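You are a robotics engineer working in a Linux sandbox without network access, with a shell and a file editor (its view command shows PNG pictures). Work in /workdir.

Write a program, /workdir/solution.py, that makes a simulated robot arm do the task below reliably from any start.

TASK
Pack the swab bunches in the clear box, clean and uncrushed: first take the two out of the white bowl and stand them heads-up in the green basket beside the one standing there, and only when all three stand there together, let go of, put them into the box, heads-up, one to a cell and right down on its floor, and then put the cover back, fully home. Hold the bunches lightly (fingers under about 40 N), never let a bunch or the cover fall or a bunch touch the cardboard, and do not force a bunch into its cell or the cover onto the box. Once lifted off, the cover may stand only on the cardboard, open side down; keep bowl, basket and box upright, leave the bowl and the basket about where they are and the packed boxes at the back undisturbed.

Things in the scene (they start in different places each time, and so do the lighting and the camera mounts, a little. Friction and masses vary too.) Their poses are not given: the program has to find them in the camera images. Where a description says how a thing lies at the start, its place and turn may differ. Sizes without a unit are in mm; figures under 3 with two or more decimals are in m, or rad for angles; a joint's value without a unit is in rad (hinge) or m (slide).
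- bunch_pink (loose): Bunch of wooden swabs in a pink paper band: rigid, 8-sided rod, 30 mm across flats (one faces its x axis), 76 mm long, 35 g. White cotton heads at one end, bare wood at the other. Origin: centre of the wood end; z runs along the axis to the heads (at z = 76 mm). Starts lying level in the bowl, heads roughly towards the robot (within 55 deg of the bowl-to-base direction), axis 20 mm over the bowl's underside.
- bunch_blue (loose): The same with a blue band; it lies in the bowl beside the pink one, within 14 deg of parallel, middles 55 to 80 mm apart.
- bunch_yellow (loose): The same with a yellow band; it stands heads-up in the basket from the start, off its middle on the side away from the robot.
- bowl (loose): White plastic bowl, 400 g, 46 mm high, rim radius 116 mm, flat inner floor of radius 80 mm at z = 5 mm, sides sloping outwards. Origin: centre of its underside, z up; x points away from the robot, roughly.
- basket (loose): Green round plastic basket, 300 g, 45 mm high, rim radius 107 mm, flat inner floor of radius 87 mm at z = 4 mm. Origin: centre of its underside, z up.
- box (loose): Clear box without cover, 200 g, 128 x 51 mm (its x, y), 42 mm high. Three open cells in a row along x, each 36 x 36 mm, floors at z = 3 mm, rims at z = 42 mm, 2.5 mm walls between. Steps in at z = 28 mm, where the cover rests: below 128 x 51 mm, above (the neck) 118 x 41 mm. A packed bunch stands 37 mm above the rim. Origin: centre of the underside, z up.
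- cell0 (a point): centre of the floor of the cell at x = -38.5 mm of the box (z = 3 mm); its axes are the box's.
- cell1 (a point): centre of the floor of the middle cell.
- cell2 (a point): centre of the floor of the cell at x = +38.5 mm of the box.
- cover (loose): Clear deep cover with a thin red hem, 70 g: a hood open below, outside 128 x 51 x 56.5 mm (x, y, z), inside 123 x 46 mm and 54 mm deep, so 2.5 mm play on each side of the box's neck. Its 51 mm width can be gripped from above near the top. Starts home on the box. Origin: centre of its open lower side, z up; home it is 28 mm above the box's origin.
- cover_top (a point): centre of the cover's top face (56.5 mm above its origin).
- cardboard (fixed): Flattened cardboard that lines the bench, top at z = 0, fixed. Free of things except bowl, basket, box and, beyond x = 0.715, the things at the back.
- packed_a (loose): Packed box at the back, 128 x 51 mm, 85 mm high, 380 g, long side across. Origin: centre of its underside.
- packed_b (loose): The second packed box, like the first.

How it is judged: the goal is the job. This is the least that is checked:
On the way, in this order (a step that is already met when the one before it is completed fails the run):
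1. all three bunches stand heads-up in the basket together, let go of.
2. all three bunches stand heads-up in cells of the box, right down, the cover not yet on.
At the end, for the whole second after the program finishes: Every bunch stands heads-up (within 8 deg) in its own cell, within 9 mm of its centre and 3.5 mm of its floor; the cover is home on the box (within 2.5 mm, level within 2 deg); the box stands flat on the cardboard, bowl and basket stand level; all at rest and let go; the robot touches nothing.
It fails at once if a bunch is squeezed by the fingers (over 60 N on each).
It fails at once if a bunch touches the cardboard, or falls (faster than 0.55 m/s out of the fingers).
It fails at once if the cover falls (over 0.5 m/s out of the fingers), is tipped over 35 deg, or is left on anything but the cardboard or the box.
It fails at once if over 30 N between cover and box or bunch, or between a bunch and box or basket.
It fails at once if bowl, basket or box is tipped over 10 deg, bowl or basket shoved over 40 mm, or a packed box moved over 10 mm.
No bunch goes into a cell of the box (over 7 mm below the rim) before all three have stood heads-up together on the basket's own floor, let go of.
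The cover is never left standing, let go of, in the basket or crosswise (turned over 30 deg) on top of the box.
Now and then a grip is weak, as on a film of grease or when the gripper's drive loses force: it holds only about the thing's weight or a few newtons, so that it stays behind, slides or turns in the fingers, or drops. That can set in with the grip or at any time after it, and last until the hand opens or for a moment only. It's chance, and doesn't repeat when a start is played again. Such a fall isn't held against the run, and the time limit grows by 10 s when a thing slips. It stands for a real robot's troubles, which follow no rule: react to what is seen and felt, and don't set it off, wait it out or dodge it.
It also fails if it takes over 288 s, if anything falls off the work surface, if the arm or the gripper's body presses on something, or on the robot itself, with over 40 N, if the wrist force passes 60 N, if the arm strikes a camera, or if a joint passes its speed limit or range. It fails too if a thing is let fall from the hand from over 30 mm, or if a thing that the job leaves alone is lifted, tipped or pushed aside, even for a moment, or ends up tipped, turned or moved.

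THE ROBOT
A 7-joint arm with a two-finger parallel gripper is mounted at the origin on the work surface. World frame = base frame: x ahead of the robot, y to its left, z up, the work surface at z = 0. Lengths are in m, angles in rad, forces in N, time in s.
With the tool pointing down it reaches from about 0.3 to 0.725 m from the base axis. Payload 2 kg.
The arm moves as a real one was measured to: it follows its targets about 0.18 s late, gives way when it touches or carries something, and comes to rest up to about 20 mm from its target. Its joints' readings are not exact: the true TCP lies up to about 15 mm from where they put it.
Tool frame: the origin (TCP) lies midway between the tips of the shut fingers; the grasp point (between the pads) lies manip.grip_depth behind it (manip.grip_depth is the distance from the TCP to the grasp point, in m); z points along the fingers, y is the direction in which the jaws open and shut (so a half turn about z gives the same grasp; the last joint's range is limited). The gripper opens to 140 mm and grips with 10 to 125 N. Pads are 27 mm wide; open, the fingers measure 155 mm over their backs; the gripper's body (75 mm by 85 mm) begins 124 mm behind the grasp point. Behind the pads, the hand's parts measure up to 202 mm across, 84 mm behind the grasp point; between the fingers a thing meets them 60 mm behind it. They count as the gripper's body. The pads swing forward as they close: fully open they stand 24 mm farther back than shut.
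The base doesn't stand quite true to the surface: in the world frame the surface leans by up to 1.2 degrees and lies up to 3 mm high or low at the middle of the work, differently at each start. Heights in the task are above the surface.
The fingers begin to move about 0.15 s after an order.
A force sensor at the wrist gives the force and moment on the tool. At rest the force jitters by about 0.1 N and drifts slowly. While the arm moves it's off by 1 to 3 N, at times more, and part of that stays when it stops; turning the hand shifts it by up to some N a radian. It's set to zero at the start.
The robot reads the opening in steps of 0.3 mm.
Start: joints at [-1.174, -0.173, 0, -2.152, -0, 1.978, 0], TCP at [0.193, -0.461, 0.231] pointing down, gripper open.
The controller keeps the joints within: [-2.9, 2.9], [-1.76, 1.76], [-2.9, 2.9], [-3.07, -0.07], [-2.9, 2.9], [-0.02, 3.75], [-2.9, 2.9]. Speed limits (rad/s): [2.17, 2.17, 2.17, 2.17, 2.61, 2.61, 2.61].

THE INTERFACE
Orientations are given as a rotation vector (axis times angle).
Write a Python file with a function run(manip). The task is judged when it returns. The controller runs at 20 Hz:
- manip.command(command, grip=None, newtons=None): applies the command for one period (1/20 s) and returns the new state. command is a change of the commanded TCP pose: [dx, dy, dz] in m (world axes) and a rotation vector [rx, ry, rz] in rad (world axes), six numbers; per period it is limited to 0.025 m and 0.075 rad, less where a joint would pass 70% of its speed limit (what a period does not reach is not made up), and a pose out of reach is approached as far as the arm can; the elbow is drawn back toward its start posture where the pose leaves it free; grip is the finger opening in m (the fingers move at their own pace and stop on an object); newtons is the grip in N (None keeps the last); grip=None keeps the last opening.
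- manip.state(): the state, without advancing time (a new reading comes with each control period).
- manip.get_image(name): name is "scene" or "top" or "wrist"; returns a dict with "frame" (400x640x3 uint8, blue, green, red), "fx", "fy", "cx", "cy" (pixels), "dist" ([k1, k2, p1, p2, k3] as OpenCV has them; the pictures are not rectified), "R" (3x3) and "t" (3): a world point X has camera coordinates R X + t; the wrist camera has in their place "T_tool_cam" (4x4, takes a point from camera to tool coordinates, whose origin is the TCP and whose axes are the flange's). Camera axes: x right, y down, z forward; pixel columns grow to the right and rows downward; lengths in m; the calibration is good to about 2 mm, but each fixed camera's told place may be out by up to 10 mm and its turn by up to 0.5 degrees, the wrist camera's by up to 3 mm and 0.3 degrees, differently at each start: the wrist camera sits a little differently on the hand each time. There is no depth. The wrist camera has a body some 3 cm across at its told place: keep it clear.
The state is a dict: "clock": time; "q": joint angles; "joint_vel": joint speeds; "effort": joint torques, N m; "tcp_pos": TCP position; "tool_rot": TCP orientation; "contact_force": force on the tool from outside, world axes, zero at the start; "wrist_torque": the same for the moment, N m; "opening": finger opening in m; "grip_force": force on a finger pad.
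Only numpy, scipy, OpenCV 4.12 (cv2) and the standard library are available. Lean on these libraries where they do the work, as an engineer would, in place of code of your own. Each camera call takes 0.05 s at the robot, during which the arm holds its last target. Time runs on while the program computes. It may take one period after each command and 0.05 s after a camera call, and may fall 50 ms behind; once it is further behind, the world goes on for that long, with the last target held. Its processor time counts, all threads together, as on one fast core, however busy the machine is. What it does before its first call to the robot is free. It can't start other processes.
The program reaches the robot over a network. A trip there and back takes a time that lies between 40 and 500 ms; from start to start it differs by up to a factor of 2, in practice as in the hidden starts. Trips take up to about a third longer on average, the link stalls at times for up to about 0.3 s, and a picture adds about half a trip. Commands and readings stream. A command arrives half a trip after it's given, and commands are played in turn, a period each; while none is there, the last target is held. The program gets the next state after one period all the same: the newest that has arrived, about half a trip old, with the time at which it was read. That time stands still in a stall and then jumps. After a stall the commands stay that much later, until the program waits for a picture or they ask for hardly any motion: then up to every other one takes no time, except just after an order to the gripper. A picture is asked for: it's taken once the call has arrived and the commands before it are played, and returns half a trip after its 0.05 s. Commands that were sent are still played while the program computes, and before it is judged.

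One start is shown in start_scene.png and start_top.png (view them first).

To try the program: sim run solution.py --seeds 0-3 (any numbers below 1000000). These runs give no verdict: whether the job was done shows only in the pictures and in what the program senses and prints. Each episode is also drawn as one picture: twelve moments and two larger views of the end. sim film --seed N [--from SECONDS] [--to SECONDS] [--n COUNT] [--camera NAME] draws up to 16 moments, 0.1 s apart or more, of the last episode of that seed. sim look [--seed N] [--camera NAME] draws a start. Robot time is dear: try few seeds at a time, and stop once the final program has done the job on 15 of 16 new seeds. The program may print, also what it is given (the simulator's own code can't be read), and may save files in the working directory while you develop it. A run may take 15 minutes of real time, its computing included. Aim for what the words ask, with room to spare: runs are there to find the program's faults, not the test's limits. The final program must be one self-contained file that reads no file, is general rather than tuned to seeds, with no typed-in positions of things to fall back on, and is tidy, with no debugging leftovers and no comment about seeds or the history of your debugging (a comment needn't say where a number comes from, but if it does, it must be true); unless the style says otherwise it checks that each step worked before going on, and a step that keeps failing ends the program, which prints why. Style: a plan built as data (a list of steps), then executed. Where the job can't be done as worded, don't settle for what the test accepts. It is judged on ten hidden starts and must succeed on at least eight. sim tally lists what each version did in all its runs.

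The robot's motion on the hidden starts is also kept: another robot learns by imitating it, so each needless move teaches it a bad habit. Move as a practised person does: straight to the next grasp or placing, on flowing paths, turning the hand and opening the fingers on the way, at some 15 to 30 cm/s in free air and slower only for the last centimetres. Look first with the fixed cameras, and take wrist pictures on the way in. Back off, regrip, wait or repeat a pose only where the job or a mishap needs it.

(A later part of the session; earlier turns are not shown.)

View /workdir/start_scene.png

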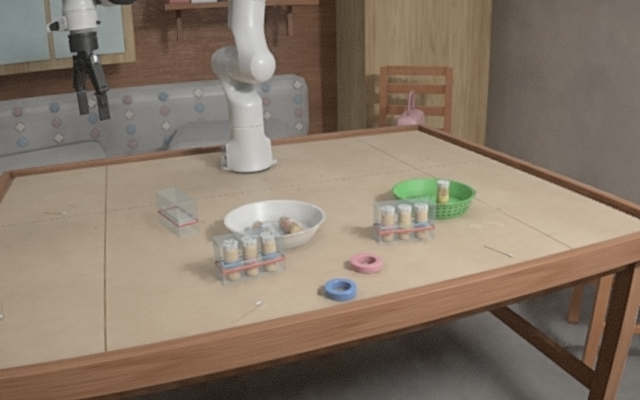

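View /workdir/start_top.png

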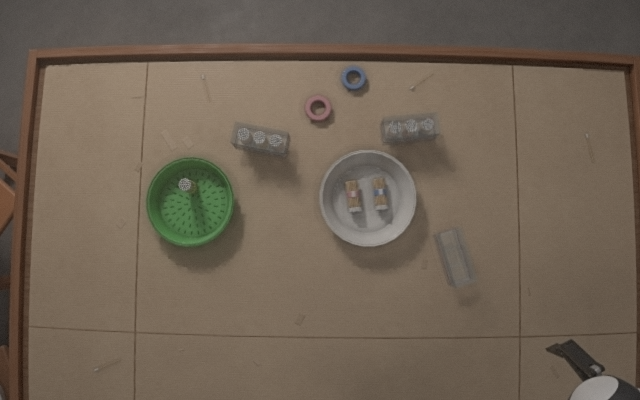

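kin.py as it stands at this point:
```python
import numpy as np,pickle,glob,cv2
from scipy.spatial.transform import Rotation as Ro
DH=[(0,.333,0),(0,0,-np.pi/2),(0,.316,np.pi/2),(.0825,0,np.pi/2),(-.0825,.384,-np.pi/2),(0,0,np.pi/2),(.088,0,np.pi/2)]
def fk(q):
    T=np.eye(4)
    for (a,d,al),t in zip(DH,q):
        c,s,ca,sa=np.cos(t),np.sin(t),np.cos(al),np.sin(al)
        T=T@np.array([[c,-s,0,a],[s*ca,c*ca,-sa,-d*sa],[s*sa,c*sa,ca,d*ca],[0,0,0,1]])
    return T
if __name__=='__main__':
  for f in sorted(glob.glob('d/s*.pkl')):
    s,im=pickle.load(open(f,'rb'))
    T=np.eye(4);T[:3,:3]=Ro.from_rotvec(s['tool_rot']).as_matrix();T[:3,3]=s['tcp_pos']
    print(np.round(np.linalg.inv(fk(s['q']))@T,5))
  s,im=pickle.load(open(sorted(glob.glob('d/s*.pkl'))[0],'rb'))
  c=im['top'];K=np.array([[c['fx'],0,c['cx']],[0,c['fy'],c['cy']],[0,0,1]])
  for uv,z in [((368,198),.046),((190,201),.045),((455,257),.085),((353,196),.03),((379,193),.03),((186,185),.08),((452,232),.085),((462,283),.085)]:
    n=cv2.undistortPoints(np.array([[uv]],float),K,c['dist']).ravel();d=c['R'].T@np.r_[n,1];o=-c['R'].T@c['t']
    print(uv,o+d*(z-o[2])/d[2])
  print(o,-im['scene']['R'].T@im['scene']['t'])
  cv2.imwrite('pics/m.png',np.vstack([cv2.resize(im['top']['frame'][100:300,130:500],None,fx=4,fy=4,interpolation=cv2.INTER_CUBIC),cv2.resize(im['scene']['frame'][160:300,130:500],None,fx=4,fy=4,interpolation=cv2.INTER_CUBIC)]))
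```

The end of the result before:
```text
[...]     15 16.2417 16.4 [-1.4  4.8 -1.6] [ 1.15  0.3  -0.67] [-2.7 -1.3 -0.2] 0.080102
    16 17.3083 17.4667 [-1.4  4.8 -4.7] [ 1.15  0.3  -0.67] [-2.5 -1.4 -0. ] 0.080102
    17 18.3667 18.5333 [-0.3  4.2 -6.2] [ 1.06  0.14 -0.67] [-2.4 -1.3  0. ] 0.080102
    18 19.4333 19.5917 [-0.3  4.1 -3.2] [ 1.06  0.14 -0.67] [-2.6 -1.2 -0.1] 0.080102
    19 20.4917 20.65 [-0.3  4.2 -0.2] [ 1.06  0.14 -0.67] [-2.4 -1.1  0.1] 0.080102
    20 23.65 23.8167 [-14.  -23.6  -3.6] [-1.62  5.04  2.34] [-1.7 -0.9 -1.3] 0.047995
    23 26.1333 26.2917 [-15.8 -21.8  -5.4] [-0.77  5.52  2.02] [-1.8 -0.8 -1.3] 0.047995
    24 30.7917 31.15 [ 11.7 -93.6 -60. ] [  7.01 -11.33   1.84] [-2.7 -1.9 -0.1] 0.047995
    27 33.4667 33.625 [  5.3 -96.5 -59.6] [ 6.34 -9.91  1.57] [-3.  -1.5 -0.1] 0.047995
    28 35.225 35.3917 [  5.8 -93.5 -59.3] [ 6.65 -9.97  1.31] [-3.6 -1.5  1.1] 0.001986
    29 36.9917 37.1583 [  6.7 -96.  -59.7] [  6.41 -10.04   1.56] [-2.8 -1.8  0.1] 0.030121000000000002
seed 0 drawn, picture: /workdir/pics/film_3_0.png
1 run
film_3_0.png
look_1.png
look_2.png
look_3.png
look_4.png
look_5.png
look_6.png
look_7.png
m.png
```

```bash
cd /workdir; python3 -c "import matplotlib;print(matplotlib.__version__)"; cat > a1.py <<'E'
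from kin import *
np.set_printoptions(precision=3,suppress=True,linewidth=200)
log,ims=pickle.load(open('d/p1.pkl','rb'))
for i,(p,r,s,t) in enumerate(log):
    if i<62 and i%2==0 or (i>355 and i%4==0 and i<560): print(i,round(s['clock'],3),p,(s['tcp_pos']-p)*1e3,s['q'],s['contact_force'],round(s['opening'],4))
f=[ims[i][1]['frame'] for i in (3,4,19,20,23,24,27,28)]
cv2.imwrite('pics/m.png',np.vstack([np.hstack(f[i:i+2]) for i in range(0,8,2)]))
E
python3 a1.py
```

View /workdir/pics/m.png

```text
0 0.483 [ 0.193 -0.459  0.229] [-0.055 -0.04   0.   ] [-1.174 -0.173 -0.    -2.156  0.     1.978 -0.   ] [ 0.045 -0.217 -0.242] 0.14
2 0.583 [ 0.193 -0.459  0.229] [-0.969 -0.802  0.161] [-1.174 -0.173  0.    -2.156  0.     1.978 -0.   ] [-0.095  0.143 -0.189] 0.14
4 0.683 [ 0.197 -0.456  0.228] [-4.113 -3.384  0.783] [-1.174 -0.173  0.    -2.156  0.     1.978 -0.   ] [-0.128 -0.164  0.037] 0.136
6 0.783 [ 0.203 -0.451  0.227] [-10.372  -8.412   1.916] [-1.174 -0.173  0.    -2.156 -0.     1.978  0.   ] [-0.614  0.081 -0.22 ] 0.1115
8 0.883 [ 0.213 -0.443  0.225] [-18.981 -15.538   3.419] [-1.171 -0.173  0.    -2.157 -0.     1.978 -0.002] [-1.075 -0.637 -0.224] 0.0864
10 0.983 [ 0.226 -0.432  0.223] [-28.643 -23.662   4.763] [-1.164 -0.173  0.003 -2.16  -0.     1.978 -0.015] [-1.586 -0.957 -0.718] 0.0801
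12 1.083 [ 0.243 -0.418  0.219] [-38.206 -31.873   5.736] [-1.152 -0.173  0.01  -2.164 -0.     1.978 -0.039] [-1.304  0.828  0.729] 0.0801
14 1.183 [ 0.263 -0.402  0.216] [-46.793 -39.306   6.391] [-1.134 -0.174  0.021 -2.172 -0.     1.979 -0.074] [-0.577 -1.265  0.137] 0.0801
16 1.283 [ 0.286 -0.384  0.211] [-53.856 -45.91    7.168] [-1.11  -0.177  0.036 -2.184  0.     1.983 -0.12 ] [-2.825 -0.401  0.545] 0.0801
18 1.383 [ 0.309 -0.365  0.207] [-58.94  -50.911   7.993] [-1.079 -0.183  0.053 -2.199  0.     1.992 -0.175] [-0.407  1.781  0.476] 0.0801
20 1.483 [ 0.333 -0.345  0.202] [-61.49  -53.37    8.752] [-1.042 -0.189  0.073 -2.216  0.004  2.002 -0.238] [-0.677  0.464  1.212] 0.0801
22 1.583 [ 0.357 -0.326  0.198] [-61.662 -53.35    9.221] [-1.002 -0.193  0.094 -2.23   0.008  2.014 -0.307] [-1.899  1.224  0.924] 0.0801
24 1.683 [ 0.379 -0.308  0.193] [-59.952 -51.033   9.397] [-0.959 -0.193  0.116 -2.241  0.013  2.028 -0.38 ] [-1.962 -0.641 -0.738] 0.0801
26 1.783 [ 0.399 -0.291  0.19 ] [-57.093 -46.337   9.977] [-0.915 -0.193  0.136 -2.249  0.017  2.04  -0.453] [-4.743  0.861 -1.135] 0.0801
28 1.883 [ 0.416 -0.278  0.186] [-52.69  -40.061  10.597] [-0.873 -0.189  0.155 -2.252  0.019  2.052 -0.524] [-0.978 -0.608 -0.505] 0.0801
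30 1.983 [ 0.43  -0.267  0.184] [-46.794 -32.734   9.631] [-0.835 -0.18   0.172 -2.252  0.02   2.065 -0.59 ] [-1.945 -1.145  0.503] 0.0801
32 2.083 [ 0.44  -0.258  0.182] [-40.273 -24.385   6.778] [-0.801 -0.167  0.185 -2.251  0.02   2.078 -0.65 ] [-2.533 -0.594 -0.189] 0.0801
34 2.183 [ 0.446 -0.253  0.181] [-32.629 -16.031   3.831] [-0.772 -0.151  0.195 -2.245  0.02   2.088 -0.7  ] [-3.696 -0.065 -1.013] 0.0801
36 2.283 [ 0.449 -0.251  0.18 ] [-24.403  -8.628   1.434] [-0.749 -0.135  0.2   -2.235  0.02   2.093 -0.741] [-1.293  0.515  0.428] 0.0801
38 2.383 [ 0.45 -0.25  0.18] [-16.878  -2.846  -0.276] [-0.731 -0.12   0.201 -2.224  0.02   2.096 -0.771] [-2.882 -1.652 -1.03 ] 0.0801
40 2.483 [ 0.45 -0.25  0.18] [-11.493   0.887  -1.441] [-0.72  -0.11   0.201 -2.216  0.02   2.097 -0.791] [-2.693 -1.37  -0.356] 0.0801
42 2.583 [ 0.45 -0.25  0.18] [-8.62   2.548 -1.987] [-0.715 -0.104  0.201 -2.21   0.02   2.097 -0.801] [-2.367 -1.282  0.012] 0.0801
44 2.683 [ 0.45 -0.25  0.18] [-7.395  3.075 -2.111] [-0.713 -0.101  0.201 -2.208  0.02   2.097 -0.806] [-2.52  -1.462 -0.437] 0.0801
46 2.783 [ 0.45 -0.25  0.18] [-7.12   3.024 -1.988] [-0.71  -0.101  0.198 -2.207  0.02   2.097 -0.808] [-2.168 -1.434 -0.785] 0.0801
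48 2.883 [ 0.45 -0.25  0.18] [-7.05   2.913 -1.847] [-0.705 -0.101  0.193 -2.207  0.02   2.097 -0.809] [-2.681 -1.726 -0.143] 0.0801
50 2.983 [ 0.45 -0.25  0.18] [-7.032  2.895 -1.792] [-0.699 -0.101  0.187 -2.207  0.02   2.097 -0.809] [-2.588 -1.534 -0.092] 0.0801
52 3.083 [ 0.45 -0.25  0.18] [-6.934  2.982 -1.713] [-0.693 -0.101  0.181 -2.207  0.02   2.097 -0.809] [-2.387 -1.467 -0.182] 0.0801
54 3.183 [ 0.45 -0.25  0.18] [-6.842  3.118 -1.669] [-0.687 -0.101  0.175 -2.207  0.02   2.097 -0.809] [-2.557 -1.647 -0.466] 0.0801
56 3.283 [ 0.45 -0.25  0.18] [-6.748  3.291 -1.609] [-0.681 -0.101  0.17  -2.207  0.02   2.097 -0.809] [-2.691 -1.592 -0.106] 0.0801
58 3.383 [ 0.45 -0.25  0.18] [-6.625  3.451 -1.561] [-0.676 -0.101  0.164 -2.207  0.02   2.097 -0.809] [-2.683 -1.559 -0.4  ] 0.0801
60 3.65 [ 0.45 -0.25  0.18] [-6.474  3.727 -1.404] [-0.663 -0.101  0.151 -2.207  0.02   2.097 -0.809] [-2.776 -1.439 -0.136] 0.0801
356 20.9 [ 0.452 -0.247  0.11 ] [-1.962  1.242 -0.69 ] [-0.523  0.002  0.015 -2.277  0.02   2.268 -0.809] [-2.257 -1.276 -0.156] 0.0758
360 21.1 [ 0.458 -0.236  0.112] [ -7.412 -10.404  -2.774] [-0.523  0.002  0.015 -2.279  0.02   2.273 -0.809] [-2.19  -1.281  0.424] 0.048
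364 21.3 [ 0.47  -0.214  0.116] [-12.797 -29.859  -8.685] [-0.518 -0.004  0.015 -2.3    0.032  2.316 -0.809] [-2.814 -0.607 -0.629] 0.048
368 21.5 [ 0.486 -0.185  0.121] [-15.422 -42.697 -13.204] [-0.499 -0.042  0.015 -2.367  0.104  2.407 -0.81 ] [-2.518 -1.778 -1.267] 0.048
372 21.7 [ 0.505 -0.152  0.126] [-15.749 -47.804 -13.768] [-0.456 -0.11   0.015 -2.476  0.236  2.548 -0.83 ] [-3.244 -2.346 -0.052] 0.048
376 21.9 [ 0.522 -0.12   0.132] [-13.792 -43.909 -12.701] [-0.372 -0.179  0.015 -2.604  0.449  2.732 -0.897] [-2.846 -1.376  0.628] 0.048
380 22.1 [ 0.537 -0.094  0.136] [-12.235 -33.381 -11.027] [-0.202 -0.219 -0.02  -2.704  0.771  2.933 -1.051] [-1.991 -1.513  0.692] 0.048
384 22.3 [ 0.546 -0.077  0.139] [-15.561 -28.583 -10.511] [ 0.018 -0.227 -0.126 -2.727  1.135  3.065 -1.298] [-1.452  0.493 -1.098] 0.048
388 22.5 [ 0.55  -0.071  0.14 ] [-19.868 -24.044 -10.76 ] [ 0.163 -0.227 -0.214 -2.702  1.497  3.12  -1.603] [-2.584 -0.955 -0.887] 0.048
392 22.7 [ 0.55 -0.07  0.14] [-16.994 -18.42   -5.757] [ 0.18  -0.225 -0.219 -2.662  1.782  3.124 -1.868] [-2.225 -0.5   -0.898] 0.048
396 22.9 [ 0.55 -0.07  0.14] [-14.522 -18.753  -3.77 ] [ 0.143 -0.218 -0.18  -2.648  1.843  3.124 -1.924] [-1.761 -0.353 -1.055] 0.048
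400 23.1 [ 0.55 -0.07  0.14] [-14.674 -20.34   -4.297] [ 0.101 -0.213 -0.136 -2.647  1.843  3.124 -1.924] [-2.072 -0.443 -1.086] 0.048
404 23.3 [ 0.55 -0.07  0.14] [-14.934 -22.285  -4.19 ] [ 0.062 -0.211 -0.097 -2.647  1.843  3.124 -1.924] [-1.872 -0.65  -0.913] 0.048
408 23.5 [ 0.55 -0.07  0.14] [-14.667 -23.031  -3.908] [ 0.027 -0.21  -0.062 -2.647  1.843  3.12  -1.924] [-1.734 -0.366 -1.331] 0.048
412 23.867 [ 0.55 -0.07  0.14] [-13.933 -23.636  -3.5  ] [-0.029 -0.209 -0.008 -2.647  1.843  3.11  -1.921] [-1.977 -0.64  -1.227] 0.048
416 24.067 [ 0.553 -0.068  0.134] [-16.926 -25.805   2.566] [-0.04  -0.208  0.003 -2.647  1.843  3.109 -1.92 ] [-2.202 -0.621 -1.391] 0.048
420 24.267 [ 0.562 -0.062  0.116] [-26.366 -28.824  17.802] [-0.068 -0.201  0.034 -2.644  1.877  3.103 -1.937] [-1.182 -1.147 -0.317] 0.048
424 24.467 [ 0.573 -0.055  0.094] [-33.792 -27.912  27.826] [-0.122 -0.159  0.092 -2.608  2.049  3.091 -2.095] [-2.944 -1.647 -0.139] 0.048
428 24.667 [ 0.579 -0.051  0.082] [-30.615 -24.519  20.372] [-0.178 -0.078  0.137 -2.546  2.266  3.076 -2.322] [-2.899  0.108 -0.831] 0.048
432 24.867 [ 0.58 -0.05  0.08] [-21.915 -20.678   2.41 ] [-0.194  0.     0.141 -2.491  2.402  3.064 -2.476] [-1.806 -0.716 -1.961] 0.048
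436 25.067 [ 0.58 -0.05  0.08] [-17.405 -19.265  -6.008] [-0.194  0.035  0.139 -2.466  2.433  3.064 -2.513] [-1.134 -0.548 -1.531] 0.048
440 25.267 [ 0.58 -0.05  0.08] [-15.988 -22.165  -5.419] [-0.182  0.037  0.122 -2.462  2.434  3.064 -2.516] [-1.706 -1.448 -1.367] 0.048
444 25.467 [ 0.58 -0.05  0.08] [-15.781 -22.063  -5.266] [-0.162  0.037  0.102 -2.462  2.434  3.064 -2.516] [-1.656 -0.658 -1.217] 0.048
448 25.667 [ 0.58 -0.05  0.08] [-15.754 -21.793  -5.293] [-0.141  0.037  0.083 -2.462  2.434  3.064 -2.516] [-1.745 -0.857 -1.086] 0.048
452 26.342 [ 0.58 -0.05  0.08] [-15.783 -21.927  -5.336] [-0.105  0.037  0.046 -2.462  2.434  3.064 -2.516] [-1.801 -1.114 -1.236] 0.048
456 26.542 [ 0.579 -0.046  0.084] [-14.76  -25.575  -8.879] [-0.103  0.037  0.044 -2.462  2.434  3.064 -2.516] [-1.731 -0.74  -0.976] 0.048
460 26.742 [ 0.575 -0.034  0.096] [ -9.386 -35.996 -20.641] [-0.092  0.037  0.039 -2.46   2.418  3.064 -2.497] [-2.444 -1.014 -1.733] 0.048
464 26.917 [ 0.569 -0.012  0.118] [ -2.188 -55.252 -39.693] [-0.066  0.037  0.048 -2.46   2.231  3.1   -2.285] [-2.237 -0.73  -1.821] 0.048
468 27.142 [0.561 0.012 0.142] [  9.841 -70.884 -56.59 ] [-0.033  0.025  0.075 -2.482  1.916  3.141 -1.922] [-0.707 -1.313 -0.82 ] 0.048
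472 27.342 [0.555 0.034 0.164] [ 13.895 -89.373 -76.108] [-0.025  0.012  0.079 -2.503  1.83   3.146 -1.824] [-2.147 -0.073 -1.48 ] 0.048
476 27.542 [0.551 0.046 0.176] [  18.392 -105.375  -84.803] [-0.025 -0.008  0.079 -2.553  1.512  3.146 -1.509] [-1.387 -1.213 -1.427] 0.048
480 27.742 [0.55 0.05 0.18] [  22.402 -105.943  -78.772] [-0.05  -0.041  0.096 -2.607  1.148  3.146 -1.152] [-2.315 -1.17  -0.912] 0.048
484 27.942 [0.55  0.051 0.18 ] [ 23.576 -97.651 -68.489] [-0.153 -0.083  0.172 -2.646  0.793  3.108 -0.813] [-2.284 -1.753 -0.948] 0.048
488 28.142 [0.552 0.062 0.18 ] [  18.091 -104.182  -61.076] [-0.221 -0.12   0.218 -2.66   0.623  3.059 -0.649] [-1.311 -0.159 -1.141] 0.048
492 28.342 [0.557 0.088 0.18 ] [  10.994 -129.627  -60.396] [-0.223 -0.13   0.218 -2.667  0.593  3.053 -0.62 ] [-2.364 -0.609 -0.74 ] 0.048
496 28.542 [0.564 0.13  0.18 ] [   2.429 -166.693  -62.318] [-0.223 -0.129  0.218 -2.668  0.543  3.042 -0.582] [-2.178 -2.05  -1.07 ] 0.048
500 28.742 [0.573 0.181 0.18 ] [  -6.968 -198.242  -63.952] [-0.223 -0.129  0.238 -2.659  0.446  3.011 -0.502] [-4.022 -1.336 -0.313] 0.048
504 28.942 [0.582 0.235 0.18 ] [ -12.885 -213.098  -59.87 ] [-0.22  -0.128  0.283 -2.621  0.325  2.943 -0.395] [-1.885 -0.315  0.129] 0.048
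508 29.142 [0.59  0.283 0.18 ] [ -15.404 -211.266  -55.579] [-0.194 -0.101  0.325 -2.546  0.207  2.852 -0.295] [-0.454 -2.588  0.11 ] 0.048
512 29.342 [0.596 0.317 0.18 ] [ -13.658 -191.892  -54.19 ] [-0.142 -0.038  0.349 -2.435  0.113  2.752 -0.223] [-2.521 -0.117  0.807] 0.048
516 29.542 [0.599 0.335 0.18 ] [  -8.25  -159.946  -54.069] [-0.08   0.046  0.356 -2.306  0.048  2.653 -0.184] [-2.948  0.891 -1.876] 0.048
520 29.742 [0.6  0.34 0.18] [  -1.382 -124.195  -54.99 ] [-0.024  0.127  0.356 -2.187  0.011  2.571 -0.168] [-1.745 -0.332 -0.742] 0.048
524 29.942 [0.6  0.34 0.18] [  4.042 -98.082 -56.544] [ 0.014  0.186  0.353 -2.104 -0.004  2.519 -0.166] [-1.935 -0.072 -1.054] 0.048
528 30.142 [0.6  0.34 0.18] [  7.894 -89.48  -58.079] [ 0.042  0.213  0.335 -2.066 -0.006  2.498 -0.166] [-2.791 -1.652  0.239] 0.048
532 30.342 [0.6  0.34 0.18] [  9.611 -90.41  -58.789] [ 0.063  0.217  0.313 -2.059 -0.006  2.495 -0.166] [-2.418 -1.866 -0.479] 0.048
536 30.542 [0.6  0.34 0.18] [ 10.355 -91.499 -59.073] [ 0.082  0.217  0.293 -2.058 -0.006  2.495 -0.166] [-2.431 -1.969 -0.109] 0.048
540 30.742 [0.6  0.34 0.18] [ 10.771 -92.107 -59.437] [ 0.1    0.217  0.274 -2.057 -0.006  2.495 -0.166] [-2.95  -1.397 -0.184] 0.048
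544 31.3 [0.601 0.34  0.178] [ 11.363 -93.915 -58.19 ] [ 0.141  0.217  0.232 -2.055 -0.006  2.495 -0.166] [-2.653 -1.644 -0.061] 0.048
548 31.5 [0.605 0.341 0.164] [  7.364 -95.641 -43.929] [ 0.149  0.217  0.223 -2.055 -0.006  2.495 -0.167] [-2.769 -1.588  0.084] 0.048
552 31.7 [0.612 0.343 0.138] [ -1.559 -98.678 -25.986] [ 0.163  0.228  0.208 -2.055 -0.006  2.495 -0.166] [-2.821 -1.537  0.505] 0.048
556 31.9 [0.618 0.344 0.117] [ -6.505 -99.524 -25.435] [ 0.179  0.271  0.191 -2.047 -0.006  2.517 -0.166] [-3.117 -1.874 -0.681] 0.048
Traceback (most recent call last):
  File "<string>", line 1, in <module>
    import matplotlib;print(matplotlib.__version__)
    ^^^^^^^^^^^^^^^^^
ModuleNotFoundError: No module named 'matplotlib'
```

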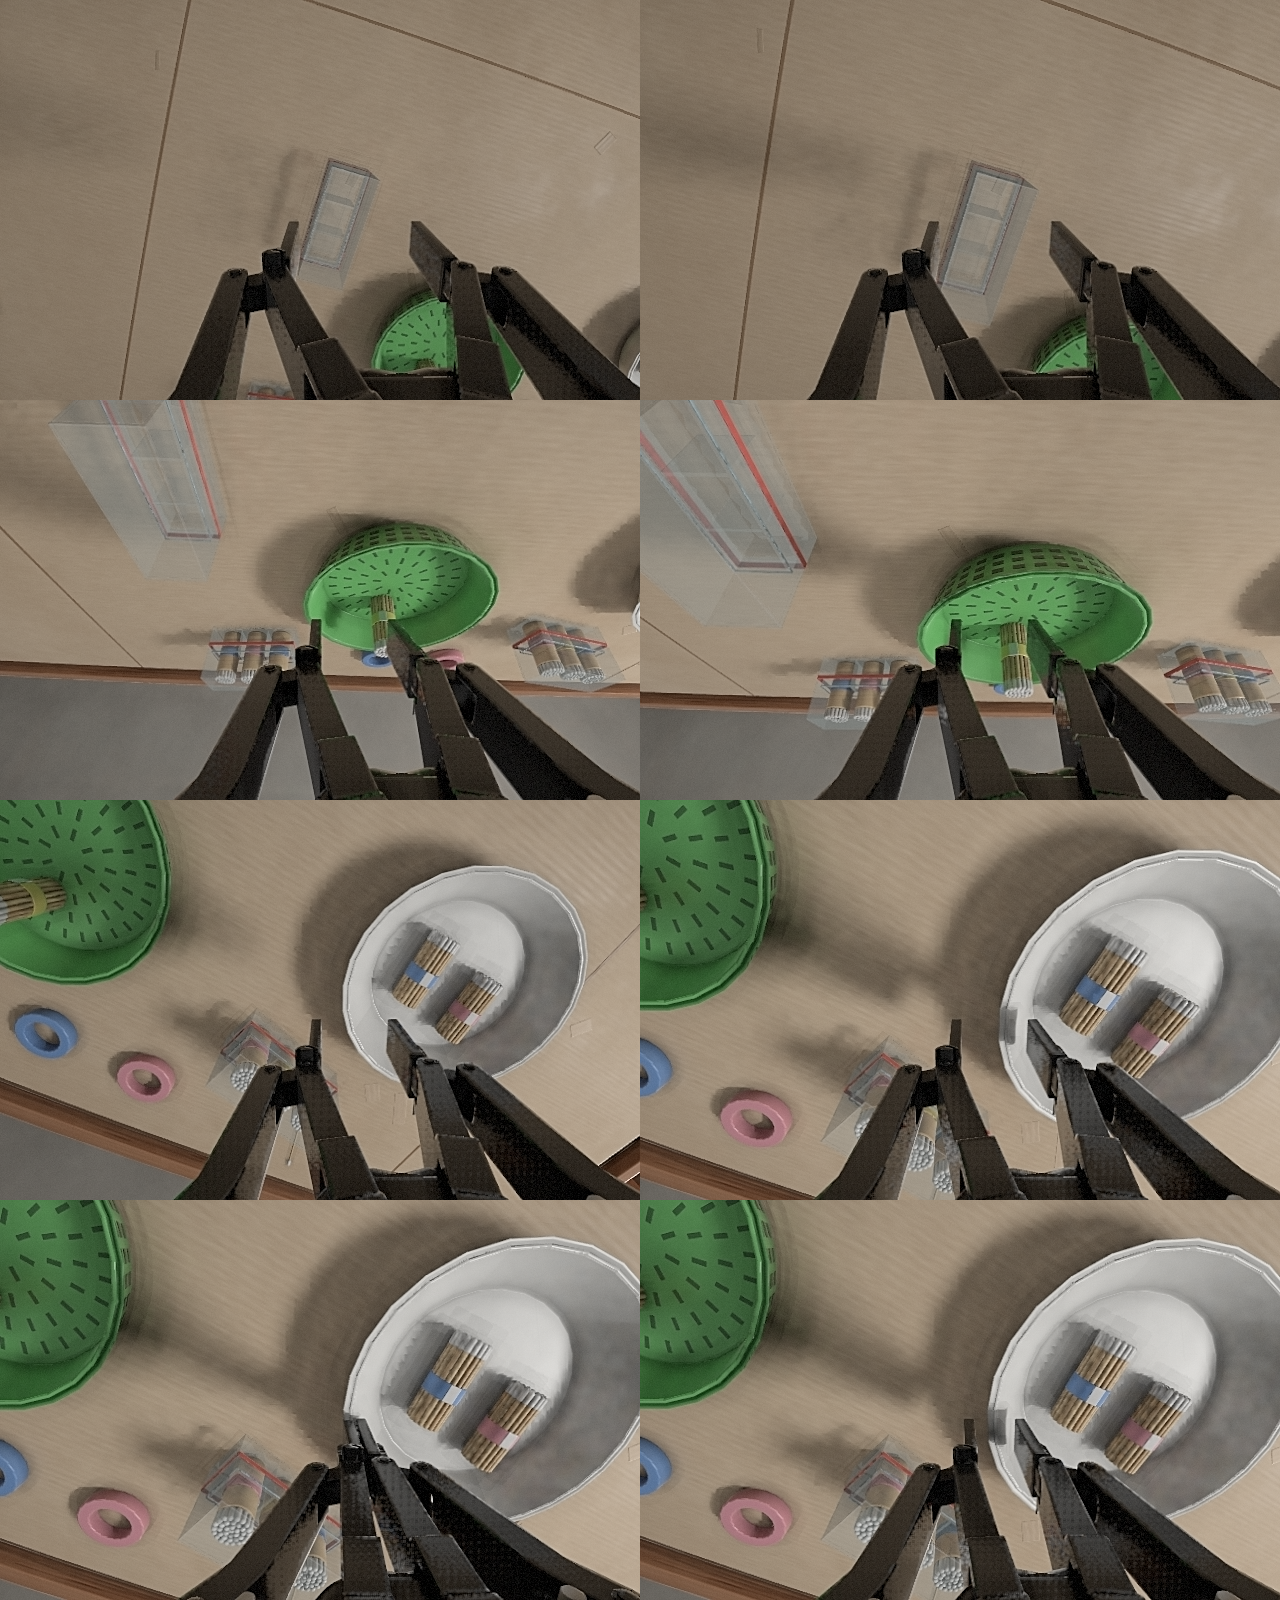

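```bash
cd /workdir; cat > a2.py <<'E'
from kin import *
np.set_printoptions(precision=3,suppress=True,linewidth=220)
log,ims=pickle.load(open('d/p1.pkl','rb'))
for i,(p,r,s,t) in enumerate(log):
    if 56<i<355 and (i%6==0 or 98<i<125): print(i,round(s['clock'],3),p*1e3,np.round((s['tcp_pos']-p)*1e3,1),np.round(s['q']*1e3,1),np.round(s['effort'],2))
for n,im,a,b in ims[3:6]: print(a['clock'],b['clock'],im.keys())
for i in range(575,640):print(log[i][2]['clock'],log[i][2]['opening'],log[i][2]['grip_force'])
cv2.imwrite('pics/m.png',np.vstack([cv2.resize(ims[4][1]['frame'][130:340,220:460],None,fx=4,fy=4,interpolation=cv2.INTER_CUBIC),cv2.resize(ims[19][1]['frame'][0:210,20:260],None,fx=4,fy=4,interpolation=cv2.INTER_CUBIC)]))
E
python3 a2.py
```

View /workdir/pics/m.png

```text
60 3.65 [ 450.    -250.     179.919] [-6.5  3.7 -1.4] [ -662.5  -100.7   151.  -2206.7    19.6  2096.9  -809.5] [  0.11 -27.02  -1.81  25.16   0.47   3.19  -0.28]
66 3.95 [ 450.    -250.     163.538] [-6.3  3.8 14.6] [ -655.3   -99.7   143.8 -2206.7    19.6  2097.4  -809.4] [  0.2  -26.56  -1.85  24.41   0.4    3.29  -0.29]
72 4.25 [ 450.    -250.     126.462] [-2.   2.6 36. ] [ -642.4   -73.2   131.8 -2219.9    19.6  2140.2  -809.4] [  0.15 -26.82  -1.67  22.71   0.13   3.22  -0.24]
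78 4.55 [ 450.    -250.     110.081] [-1.8  4.  13.3] [ -630.1   -20.2   120.5 -2265.1    19.6  2232.5  -809.5] [  0.19 -30.09  -1.34  23.55  -0.17   3.34  -0.19]
84 4.85 [ 450. -250.  110.] [-1.9  4.7 -1.2] [ -618.9     3.5   109.8 -2277.     19.6  2263.9  -809.5] [  0.17 -30.23  -1.22  22.84  -0.23   3.29  -0.19]
90 5.15 [ 450. -250.  110.] [-1.4  4.6 -1. ] [ -609.1     3.5   100.1 -2277.     19.6  2265.2  -809.5] [  0.12 -30.26  -1.26  22.8   -0.23   3.25  -0.18]
96 5.45 [ 450. -250.  110.] [-1.4  4.6 -1.1] [ -600.4     3.5    91.4 -2277.     19.6  2265.2  -809.4] [  0.13 -30.3   -1.26  22.79  -0.23   3.26  -0.19]
99 5.6 [ 450. -250.  110.] [-1.4  4.6 -1. ] [ -596.4     3.4    87.5 -2276.9    19.6  2265.2  -809.5] [  0.14 -30.31  -1.24  22.8   -0.23   3.26  -0.19]
100 5.808 [ 450.207 -250.     110.   ] [-1.6  4.6 -1. ] [ -591.3     3.5    82.4 -2277.     19.6  2265.2  -809.4] [  0.1  -30.34  -1.23  22.8   -0.24   3.27  -0.19]
101 5.858 [ 451. -250.  110.] [-2.4  4.6 -1. ] [ -590.6     3.4    81.7 -2277.     19.6  2265.2  -809.5] [  0.11 -30.34  -1.25  22.8   -0.23   3.25  -0.19]
102 5.908 [ 451.793 -250.     110.   ] [-3.2  4.6 -1.1] [ -590.1     3.5    81.3 -2277.     19.6  2265.2  -809.4] [  0.12 -30.33  -1.27  22.82  -0.23   3.26  -0.19]
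103 5.958 [ 452. -250.  110.] [-3.4  4.6 -1. ] [ -589.7     3.5    80.9 -2277.     19.6  2265.2  -809.4] [  0.17 -30.32  -1.26  22.86  -0.22   3.27  -0.19]
104 6.008 [ 452. -250.  110.] [-3.4  4.6 -1. ] [ -589.2     3.5    80.4 -2277.     19.6  2265.3  -809.4] [  0.23 -30.24  -1.2   22.99  -0.22   3.27  -0.17]
105 6.058 [ 452. -250.  110.] [-3.2  4.6 -1. ] [ -588.3     3.5    79.7 -2277.     19.6  2265.5  -809.4] [  0.24 -30.17  -1.18  23.09  -0.23   3.27  -0.15]
106 6.108 [ 452. -250.  110.] [-3.1  4.8 -1. ] [ -587.2     3.4    78.9 -2277.     19.7  2265.7  -809.4] [  0.18 -30.16  -1.23  23.11  -0.23   3.25  -0.15]
107 6.158 [ 452. -250.  110.] [-2.9  4.9 -1. ] [ -586.      3.5    78.1 -2276.9    19.6  2265.9  -809.5] [  0.11 -30.17  -1.27  23.12  -0.22   3.26  -0.13]
108 6.208 [ 452. -250.  110.] [-2.8  5.  -0.9] [ -584.8     3.5    77.2 -2276.9    19.6  2266.   -809.5] [  0.08 -30.16  -1.32  23.11  -0.22   3.25  -0.12]
109 6.258 [ 452. -250.  110.] [-2.7  5.1 -1. ] [ -583.6     3.4    76.3 -2277.     19.6  2266.1  -809.4] [  0.07 -30.16  -1.32  23.12  -0.24   3.26  -0.13]
110 6.308 [ 452. -250.  110.] [-2.7  5.3 -0.9] [ -582.4     3.4    75.4 -2277.     19.6  2266.1  -809.5] [  0.09 -30.16  -1.32  23.12  -0.21   3.27  -0.13]
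111 6.358 [ 452. -250.  110.] [-2.7  5.3 -1. ] [ -581.3     3.5    74.3 -2277.     19.6  2266.1  -809.5] [  0.1  -30.18  -1.29  23.12  -0.22   3.27  -0.14]
112 6.408 [ 452. -250.  110.] [-2.7  5.3 -1. ] [ -580.3     3.5    73.3 -2277.     19.6  2266.1  -809.5] [  0.11 -30.18  -1.28  23.13  -0.2    3.26  -0.14]
113 6.458 [ 452. -250.  110.] [-2.7  5.2 -0.9] [ -579.3     3.4    72.2 -2277.     19.5  2266.2  -809.5] [  0.11 -30.18  -1.25  23.13  -0.22   3.25  -0.14]
114 6.508 [ 452. -250.  110.] [-2.7  5.2 -1. ] [ -578.3     3.5    71.2 -2277.     19.7  2266.1  -809.5] [  0.14 -30.18  -1.26  23.12  -0.23   3.26  -0.13]
115 6.558 [ 452. -250.  110.] [-2.7  5.2 -0.9] [ -577.4     3.5    70.2 -2276.9    19.6  2266.1  -809.4] [  0.15 -30.2   -1.25  23.11  -0.21   3.25  -0.13]
116 6.608 [ 452. -250.  110.] [-2.7  5.1 -1. ] [ -576.4     3.5    69.2 -2277.     19.6  2266.1  -809.5] [  0.14 -30.19  -1.24  23.12  -0.22   3.27  -0.14]
117 6.658 [ 452. -250.  110.] [-2.7  5.1 -0.9] [ -575.5     3.4    68.2 -2276.9    19.6  2266.1  -809.4] [  0.16 -30.19  -1.24  23.12  -0.22   3.26  -0.14]
118 6.875 [ 452.207 -250.     110.   ] [-2.9  5.1 -1. ] [ -571.7     3.5    64.4 -2276.9    19.6  2266.1  -809.4] [  0.12 -30.21  -1.24  23.13  -0.22   3.26  -0.13]
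119 6.925 [ 453. -250.  110.] [-3.7  5.2 -1. ] [ -571.1     3.5    64.  -2277.     19.6  2266.1  -809.4] [  0.1  -30.21  -1.27  23.12  -0.22   3.27  -0.15]
120 6.975 [ 453.793 -250.     110.   ] [-4.5  5.2 -1. ] [ -570.9     3.5    63.7 -2277.     19.6  2266.1  -809.5] [  0.12 -30.21  -1.26  23.12  -0.22   3.27  -0.14]
121 7.025 [ 454. -250.  110.] [-4.7  5.2 -1. ] [ -570.6     3.5    63.4 -2277.     19.6  2266.1  -809.5] [  0.16 -30.18  -1.26  23.17  -0.22   3.28  -0.14]
122 7.075 [ 454. -250.  110.] [-4.7  5.2 -1. ] [ -570.2     3.4    63.1 -2277.     19.6  2266.2  -809.4] [  0.22 -30.12  -1.2   23.29  -0.21   3.27  -0.12]
123 7.125 [ 454. -250.  110.] [-4.6  5.2 -0.9] [ -569.6     3.5    62.7 -2277.     19.6  2266.4  -809.5] [  0.25 -30.04  -1.17  23.41  -0.21   3.25  -0.11]
124 7.175 [ 454. -250.  110.] [-4.4  5.3 -0.9] [ -568.8     3.5    62.2 -2277.     19.6  2266.7  -809.5] [  0.18 -30.02  -1.23  23.45  -0.21   3.27  -0.09]
126 7.275 [ 454. -250.  110.] [-4.1  5.7 -0.9] [ -566.8     3.4    61.1 -2277.     19.6  2267.   -809.5] [  0.09 -30.04  -1.31  23.43  -0.23   3.26  -0.08]
132 7.575 [ 454. -250.  110.] [-4.   5.8 -0.9] [ -562.      3.5    56.6 -2277.     19.6  2267.1  -809.5] [  0.14 -30.04  -1.25  23.44  -0.21   3.26  -0.1 ]
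138 8.042 [ 455.793 -250.     110.   ] [-5.8  5.8 -0.9] [ -556.5     3.5    51.  -2277.     19.6  2267.1  -809.5] [  0.13 -30.07  -1.25  23.46  -0.2    3.26  -0.09]
144 8.342 [ 456. -250.  110.] [-5.4  6.2 -0.8] [ -553.4     3.4    49.3 -2277.     19.6  2268.   -809.4] [  0.07 -29.89  -1.31  23.76  -0.17   3.26  -0.04]
150 8.642 [ 456. -250.  110.] [-5.3  6.4 -0.8] [ -549.8     3.5    46.  -2277.     19.6  2268.1  -809.4] [  0.13 -29.9   -1.26  23.77  -0.2    3.27  -0.06]
156 9.108 [ 454.207 -250.     110.   ] [-3.5  6.3 -0.8] [ -545.7     3.5    41.9 -2277.     19.6  2268.1  -809.4] [  0.12 -29.9   -1.26  23.77  -0.19   3.27  -0.04]
162 9.408 [ 454. -250.  110.] [-3.7  5.7 -0.8] [ -544.7     3.5    39.4 -2277.     19.6  2268.1  -809.5] [  0.2  -30.08  -1.2   23.41  -0.2    3.21  -0.1 ]
168 9.708 [ 454. -250.  110.] [-3.7  5.5 -0.8] [ -542.7     3.5    37.1 -2277.     19.6  2268.1  -809.4] [  0.14 -30.08  -1.26  23.41  -0.21   3.22  -0.09]
174 10.2 [ 452.207 -250.     110.   ] [-1.9  5.6 -0.8] [ -539.7     3.4    34.1 -2277.     19.6  2268.1  -809.4] [  0.13 -30.09  -1.26  23.4   -0.2    3.21  -0.1 ]
180 10.5 [ 452. -250.  110.] [-2.1  4.9 -0.8] [ -539.2     3.5    32.1 -2276.9    19.6  2268.   -809.4] [  0.19 -30.23  -1.2   23.05  -0.22   3.18  -0.14]
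186 10.8 [ 452. -250.  110.] [-2.2  4.7 -0.8] [ -537.7     3.5    30.4 -2277.     19.6  2268.1  -809.4] [  0.14 -30.24  -1.27  23.05  -0.23   3.17  -0.15]
192 11.258 [ 450.207 -250.     110.   ] [-0.3  4.8 -0.8] [ -535.7     3.4    28.6 -2276.9    19.6  2268.1  -809.4] [  0.13 -30.25  -1.27  23.04  -0.21   3.17  -0.14]
198 11.558 [ 450. -250.  110.] [-0.5  4.1 -0.8] [ -535.6     3.5    26.9 -2277.     19.6  2268.1  -809.5] [  0.2  -30.42  -1.21  22.7   -0.24   3.13  -0.19]
204 11.858 [ 450. -250.  110.] [-0.6  4.  -0.8] [ -534.8     3.5    25.8 -2277.     19.6  2268.1  -809.4] [  0.14 -30.42  -1.27  22.69  -0.23   3.13  -0.19]
210 12.317 [ 450.    -247.311  110.   ] [-0.6  1.4 -0.8] [ -533.4     3.5    24.5 -2277.     19.6  2268.1  -809.4] [  0.14 -30.41  -1.26  22.68  -0.23   3.13  -0.18]
216 12.617 [ 450. -247.  110.] [ 0.3  2.6 -0.8] [ -530.      3.5    24.5 -2277.     19.6  2268.1  -809.5] [ -0.02 -30.54  -1.26  22.39  -0.18   3.09  -0.05]
222 12.917 [ 450. -247.  110.] [ 0.6  3.2 -0.8] [ -528.6     3.5    24.5 -2276.9    19.6  2268.1  -809.4] [  0.09 -30.55  -1.26  22.39  -0.2    3.09  -0.06]
228 13.375 [ 450.    -244.311  110.   ] [ 0.6  0.4 -0.8] [ -528.3     3.5    24.  -2276.9    19.6  2268.1  -809.4] [  0.12 -30.55  -1.27  22.41  -0.2    3.09  -0.07]
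234 13.675 [ 450. -244.  110.] [ 0.7  2.  -1.4] [ -524.9     3.5    24.  -2278.4    19.6  2268.1  -809.5] [ -0.01 -30.89  -1.25  22.42  -0.14   3.14   0.06]
240 13.975 [ 450. -244.  110.] [ 0.8  2.7 -1.6] [ -523.5     3.5    23.9 -2279.     19.6  2268.1  -809.5] [  0.08 -30.85  -1.27  22.38  -0.15   3.13   0.05]
246 14.433 [ 450.    -246.689  110.   ] [ 0.7  5.3 -1.6] [ -523.4     3.5    23.6 -2279.     19.6  2268.1  -809.4] [  0.13 -30.85  -1.27  22.38  -0.14   3.13   0.05]
252 14.733 [ 450. -247.  110.] [-0.1  4.1 -1.7] [ -523.3     3.5    20.  -2279.     19.7  2268.1  -809.5] [  0.11 -30.74  -1.11  22.67  -0.19   3.17  -0.09]
258 15.033 [ 450. -247.  110.] [-0.4  3.6 -1.7] [ -523.3     3.5    19.  -2279.     19.6  2268.1  -809.4] [  0.08 -30.74  -1.21  22.65  -0.19   3.16  -0.06]
264 15.492 [ 450.    -249.689  110.   ] [-0.4  6.3 -1.7] [ -523.3     3.5    19.  -2279.     19.6  2268.1  -809.4] [  0.08 -30.74  -1.24  22.67  -0.19   3.17  -0.08]
270 15.792 [ 450. -250.  110.] [-1.2  5.2 -1.7] [ -523.4     3.4    15.8 -2279.     19.6  2268.   -809.5] [  0.02 -30.6   -1.1   22.98  -0.25   3.2   -0.19]
276 16.092 [ 450. -250.  110.] [-1.4  4.8 -1.7] [ -523.3     3.5    14.9 -2279.     19.5  2268.1  -809.5] [ -0.03 -30.62  -1.2   22.96  -0.24   3.21  -0.19]
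282 16.558 [ 450.    -250.     112.689] [-1.4  4.7 -4.3] [ -523.3     3.4    14.8 -2279.     19.5  2268.   -809.5] [ -0.02 -30.62  -1.21  22.96  -0.25   3.22  -0.18]
288 16.858 [ 450. -250.  113.] [-1.4  4.8 -4.7] [ -523.3     3.4    14.9 -2279.     19.6  2268.1  -809.4] [ -0.01 -31.35  -1.19  23.57  -0.23   3.13  -0.2 ]
294 17.158 [ 450. -250.  113.] [-1.4  4.8 -4.7] [ -523.3     3.5    14.9 -2279.     19.6  2268.1  -809.4] [ -0.   -31.37  -1.2   23.56  -0.23   3.12  -0.17]
300 17.617 [ 450.    -250.     115.689] [-1.4  4.7 -7.3] [ -523.4     3.5    14.9 -2279.     19.6  2268.1  -809.5] [  0.   -31.37  -1.2   23.57  -0.23   3.14  -0.18]
306 17.917 [ 450. -250.  116.] [-0.6  4.3 -6.7] [ -523.3     2.8    14.9 -2277.6    19.6  2268.1  -809.4] [  0.02 -31.71  -1.2   23.76  -0.25   2.92  -0.19]
312 18.217 [ 450. -250.  116.] [-0.4  4.2 -6.2] [ -523.3     2.     14.9 -2277.4    19.6  2268.   -809.5] [ -0.   -31.71  -1.18  23.82  -0.23   2.93  -0.18]
318 18.683 [ 450.    -250.     113.311] [-0.4  4.1 -3.5] [ -523.4     2.     14.9 -2277.3    19.6  2268.   -809.5] [  0.01 -31.72  -1.21  23.82  -0.24   2.92  -0.19]
324 18.983 [ 450. -250.  113.] [-0.3  4.2 -3.2] [ -523.3     2.     14.9 -2277.3    19.7  2268.1  -809.5] [ -0.   -30.96  -1.22  23.21  -0.23   3.02  -0.19]
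330 19.283 [ 450. -250.  113.] [-0.4  4.1 -3.2] [ -523.4     2.     14.9 -2277.4    19.6  2268.1  -809.5] [ -0.01 -30.96  -1.21  23.21  -0.25   3.01  -0.17]
336 19.742 [ 450.    -250.     110.311] [-0.3  4.1 -0.5] [ -523.3     1.9    14.8 -2277.3    19.6  2268.1  -809.5] [ -0.01 -30.95  -1.2   23.21  -0.24   3.02  -0.18]
342 20.042 [ 450. -250.  110.] [-0.4  4.2 -0.2] [ -523.4     2.     14.9 -2277.4    19.6  2268.1  -809.5] [ -0.01 -30.21  -1.22  22.6   -0.23   3.12  -0.16]
348 20.342 [ 450. -250.  110.] [-0.4  4.1 -0.2] [ -523.3     1.9    14.8 -2277.4    19.6  2268.1  -809.4] [  0.   -30.21  -1.22  22.61  -0.22   3.11  -0.18]
354 20.8 [ 450.376 -249.323  110.113] [-0.7  3.5 -0.3] [ -523.4     1.9    14.9 -2277.4    19.6  2268.1  -809.4] [ -0.02 -30.21  -1.22  22.61  -0.23   3.09  -0.18]
3.4333 3.6 dict_keys(['frame', 'fx', 'fy', 'cx', 'cy', 'dist', 'T_tool_cam'])
5.6 5.7583 dict_keys(['frame', 'fx', 'fy', 'cx', 'cy', 'dist', 'T_tool_cam'])
6.6583 6.825 dict_keys(['frame', 'fx', 'fy', 'cx', 'cy', 'dist', 'T_tool_cam'])
32.85 0.047995 0.0
32.9 0.047995 0.0
32.95 0.047995 0.0
33.0 0.047995 0.0
33.05 0.047995 0.0
33.1 0.047995 0.0
33.15 0.047995 0.0
33.675 0.047995 0.0
33.725 0.047995 0.0
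33.775 0.047995 0.0
33.825 0.047995 0.0
33.875 0.042037000000000005 0.0
33.925 0.02979 0.0
33.975 0.017212 0.5251402768772095
34.025 0.004965000000000001 9.131770311961418
34.075 0.001986 37.649849328636265
34.125 0.001986 37.915214426247985
34.175 0.001986 38.06453905606759
34.225 0.001986 38.214685029233806
34.275 0.001986 38.37788549877587
34.325 0.001986 38.422093753761146
34.375 0.001986 38.450304629222956
34.425 0.001986 38.41853255551541
34.475 0.001986 38.38566589431139
34.525 0.001986 38.4173021724564
34.575 0.001986 38.36900272362982
34.625 0.001986 38.39091872891004
34.675 0.001986 38.38140323139669
34.725 0.001986 38.378443092660746
34.775 0.001986 38.377100332290865
34.825 0.001986 38.376860294665676
34.875 0.001986 38.37914376475965
34.925 0.001986 38.381322884961264
34.975 0.001986 38.38382819871185
35.025 0.001986 38.38490077650931
35.075 0.001986 38.38623323608772
35.125 0.001986 38.38919293804793
35.175 0.001986 38.390581483909045
35.225 0.001986 38.39239550237835
35.4417 0.001986 38.39748018683167
35.4917 0.001986 38.40191540759406
35.5417 0.001986 38.40620315466367
35.5917 0.001986 38.409266543385456
35.6417 0.007944 0.0
35.6917 0.020191 0.0
35.7417 0.029459000000000003 0.0
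35.7917 0.030121000000000002 0.0
35.8417 0.030121000000000002 0.0
35.8917 0.030121000000000002 0.0
35.9417 0.030121000000000002 0.0
35.9917 0.030121000000000002 0.0
36.0417 0.030121000000000002 0.0
36.0917 0.030121000000000002 0.0
36.1417 0.030121000000000002 0.0
36.1917 0.030121000000000002 0.0
36.2417 0.030121000000000002 0.0
36.2917 0.030121000000000002 0.0
36.3417 0.030121000000000002 0.0
36.3917 0.030121000000000002 0.0
36.4417 0.030121000000000002 0.0
36.4917 0.030121000000000002 0.0
36.5417 0.030121000000000002 0.0
36.5917 0.030121000000000002 0.0
36.6417 0.030121000000000002 0.0
36.6917 0.030121000000000002 0.0
```

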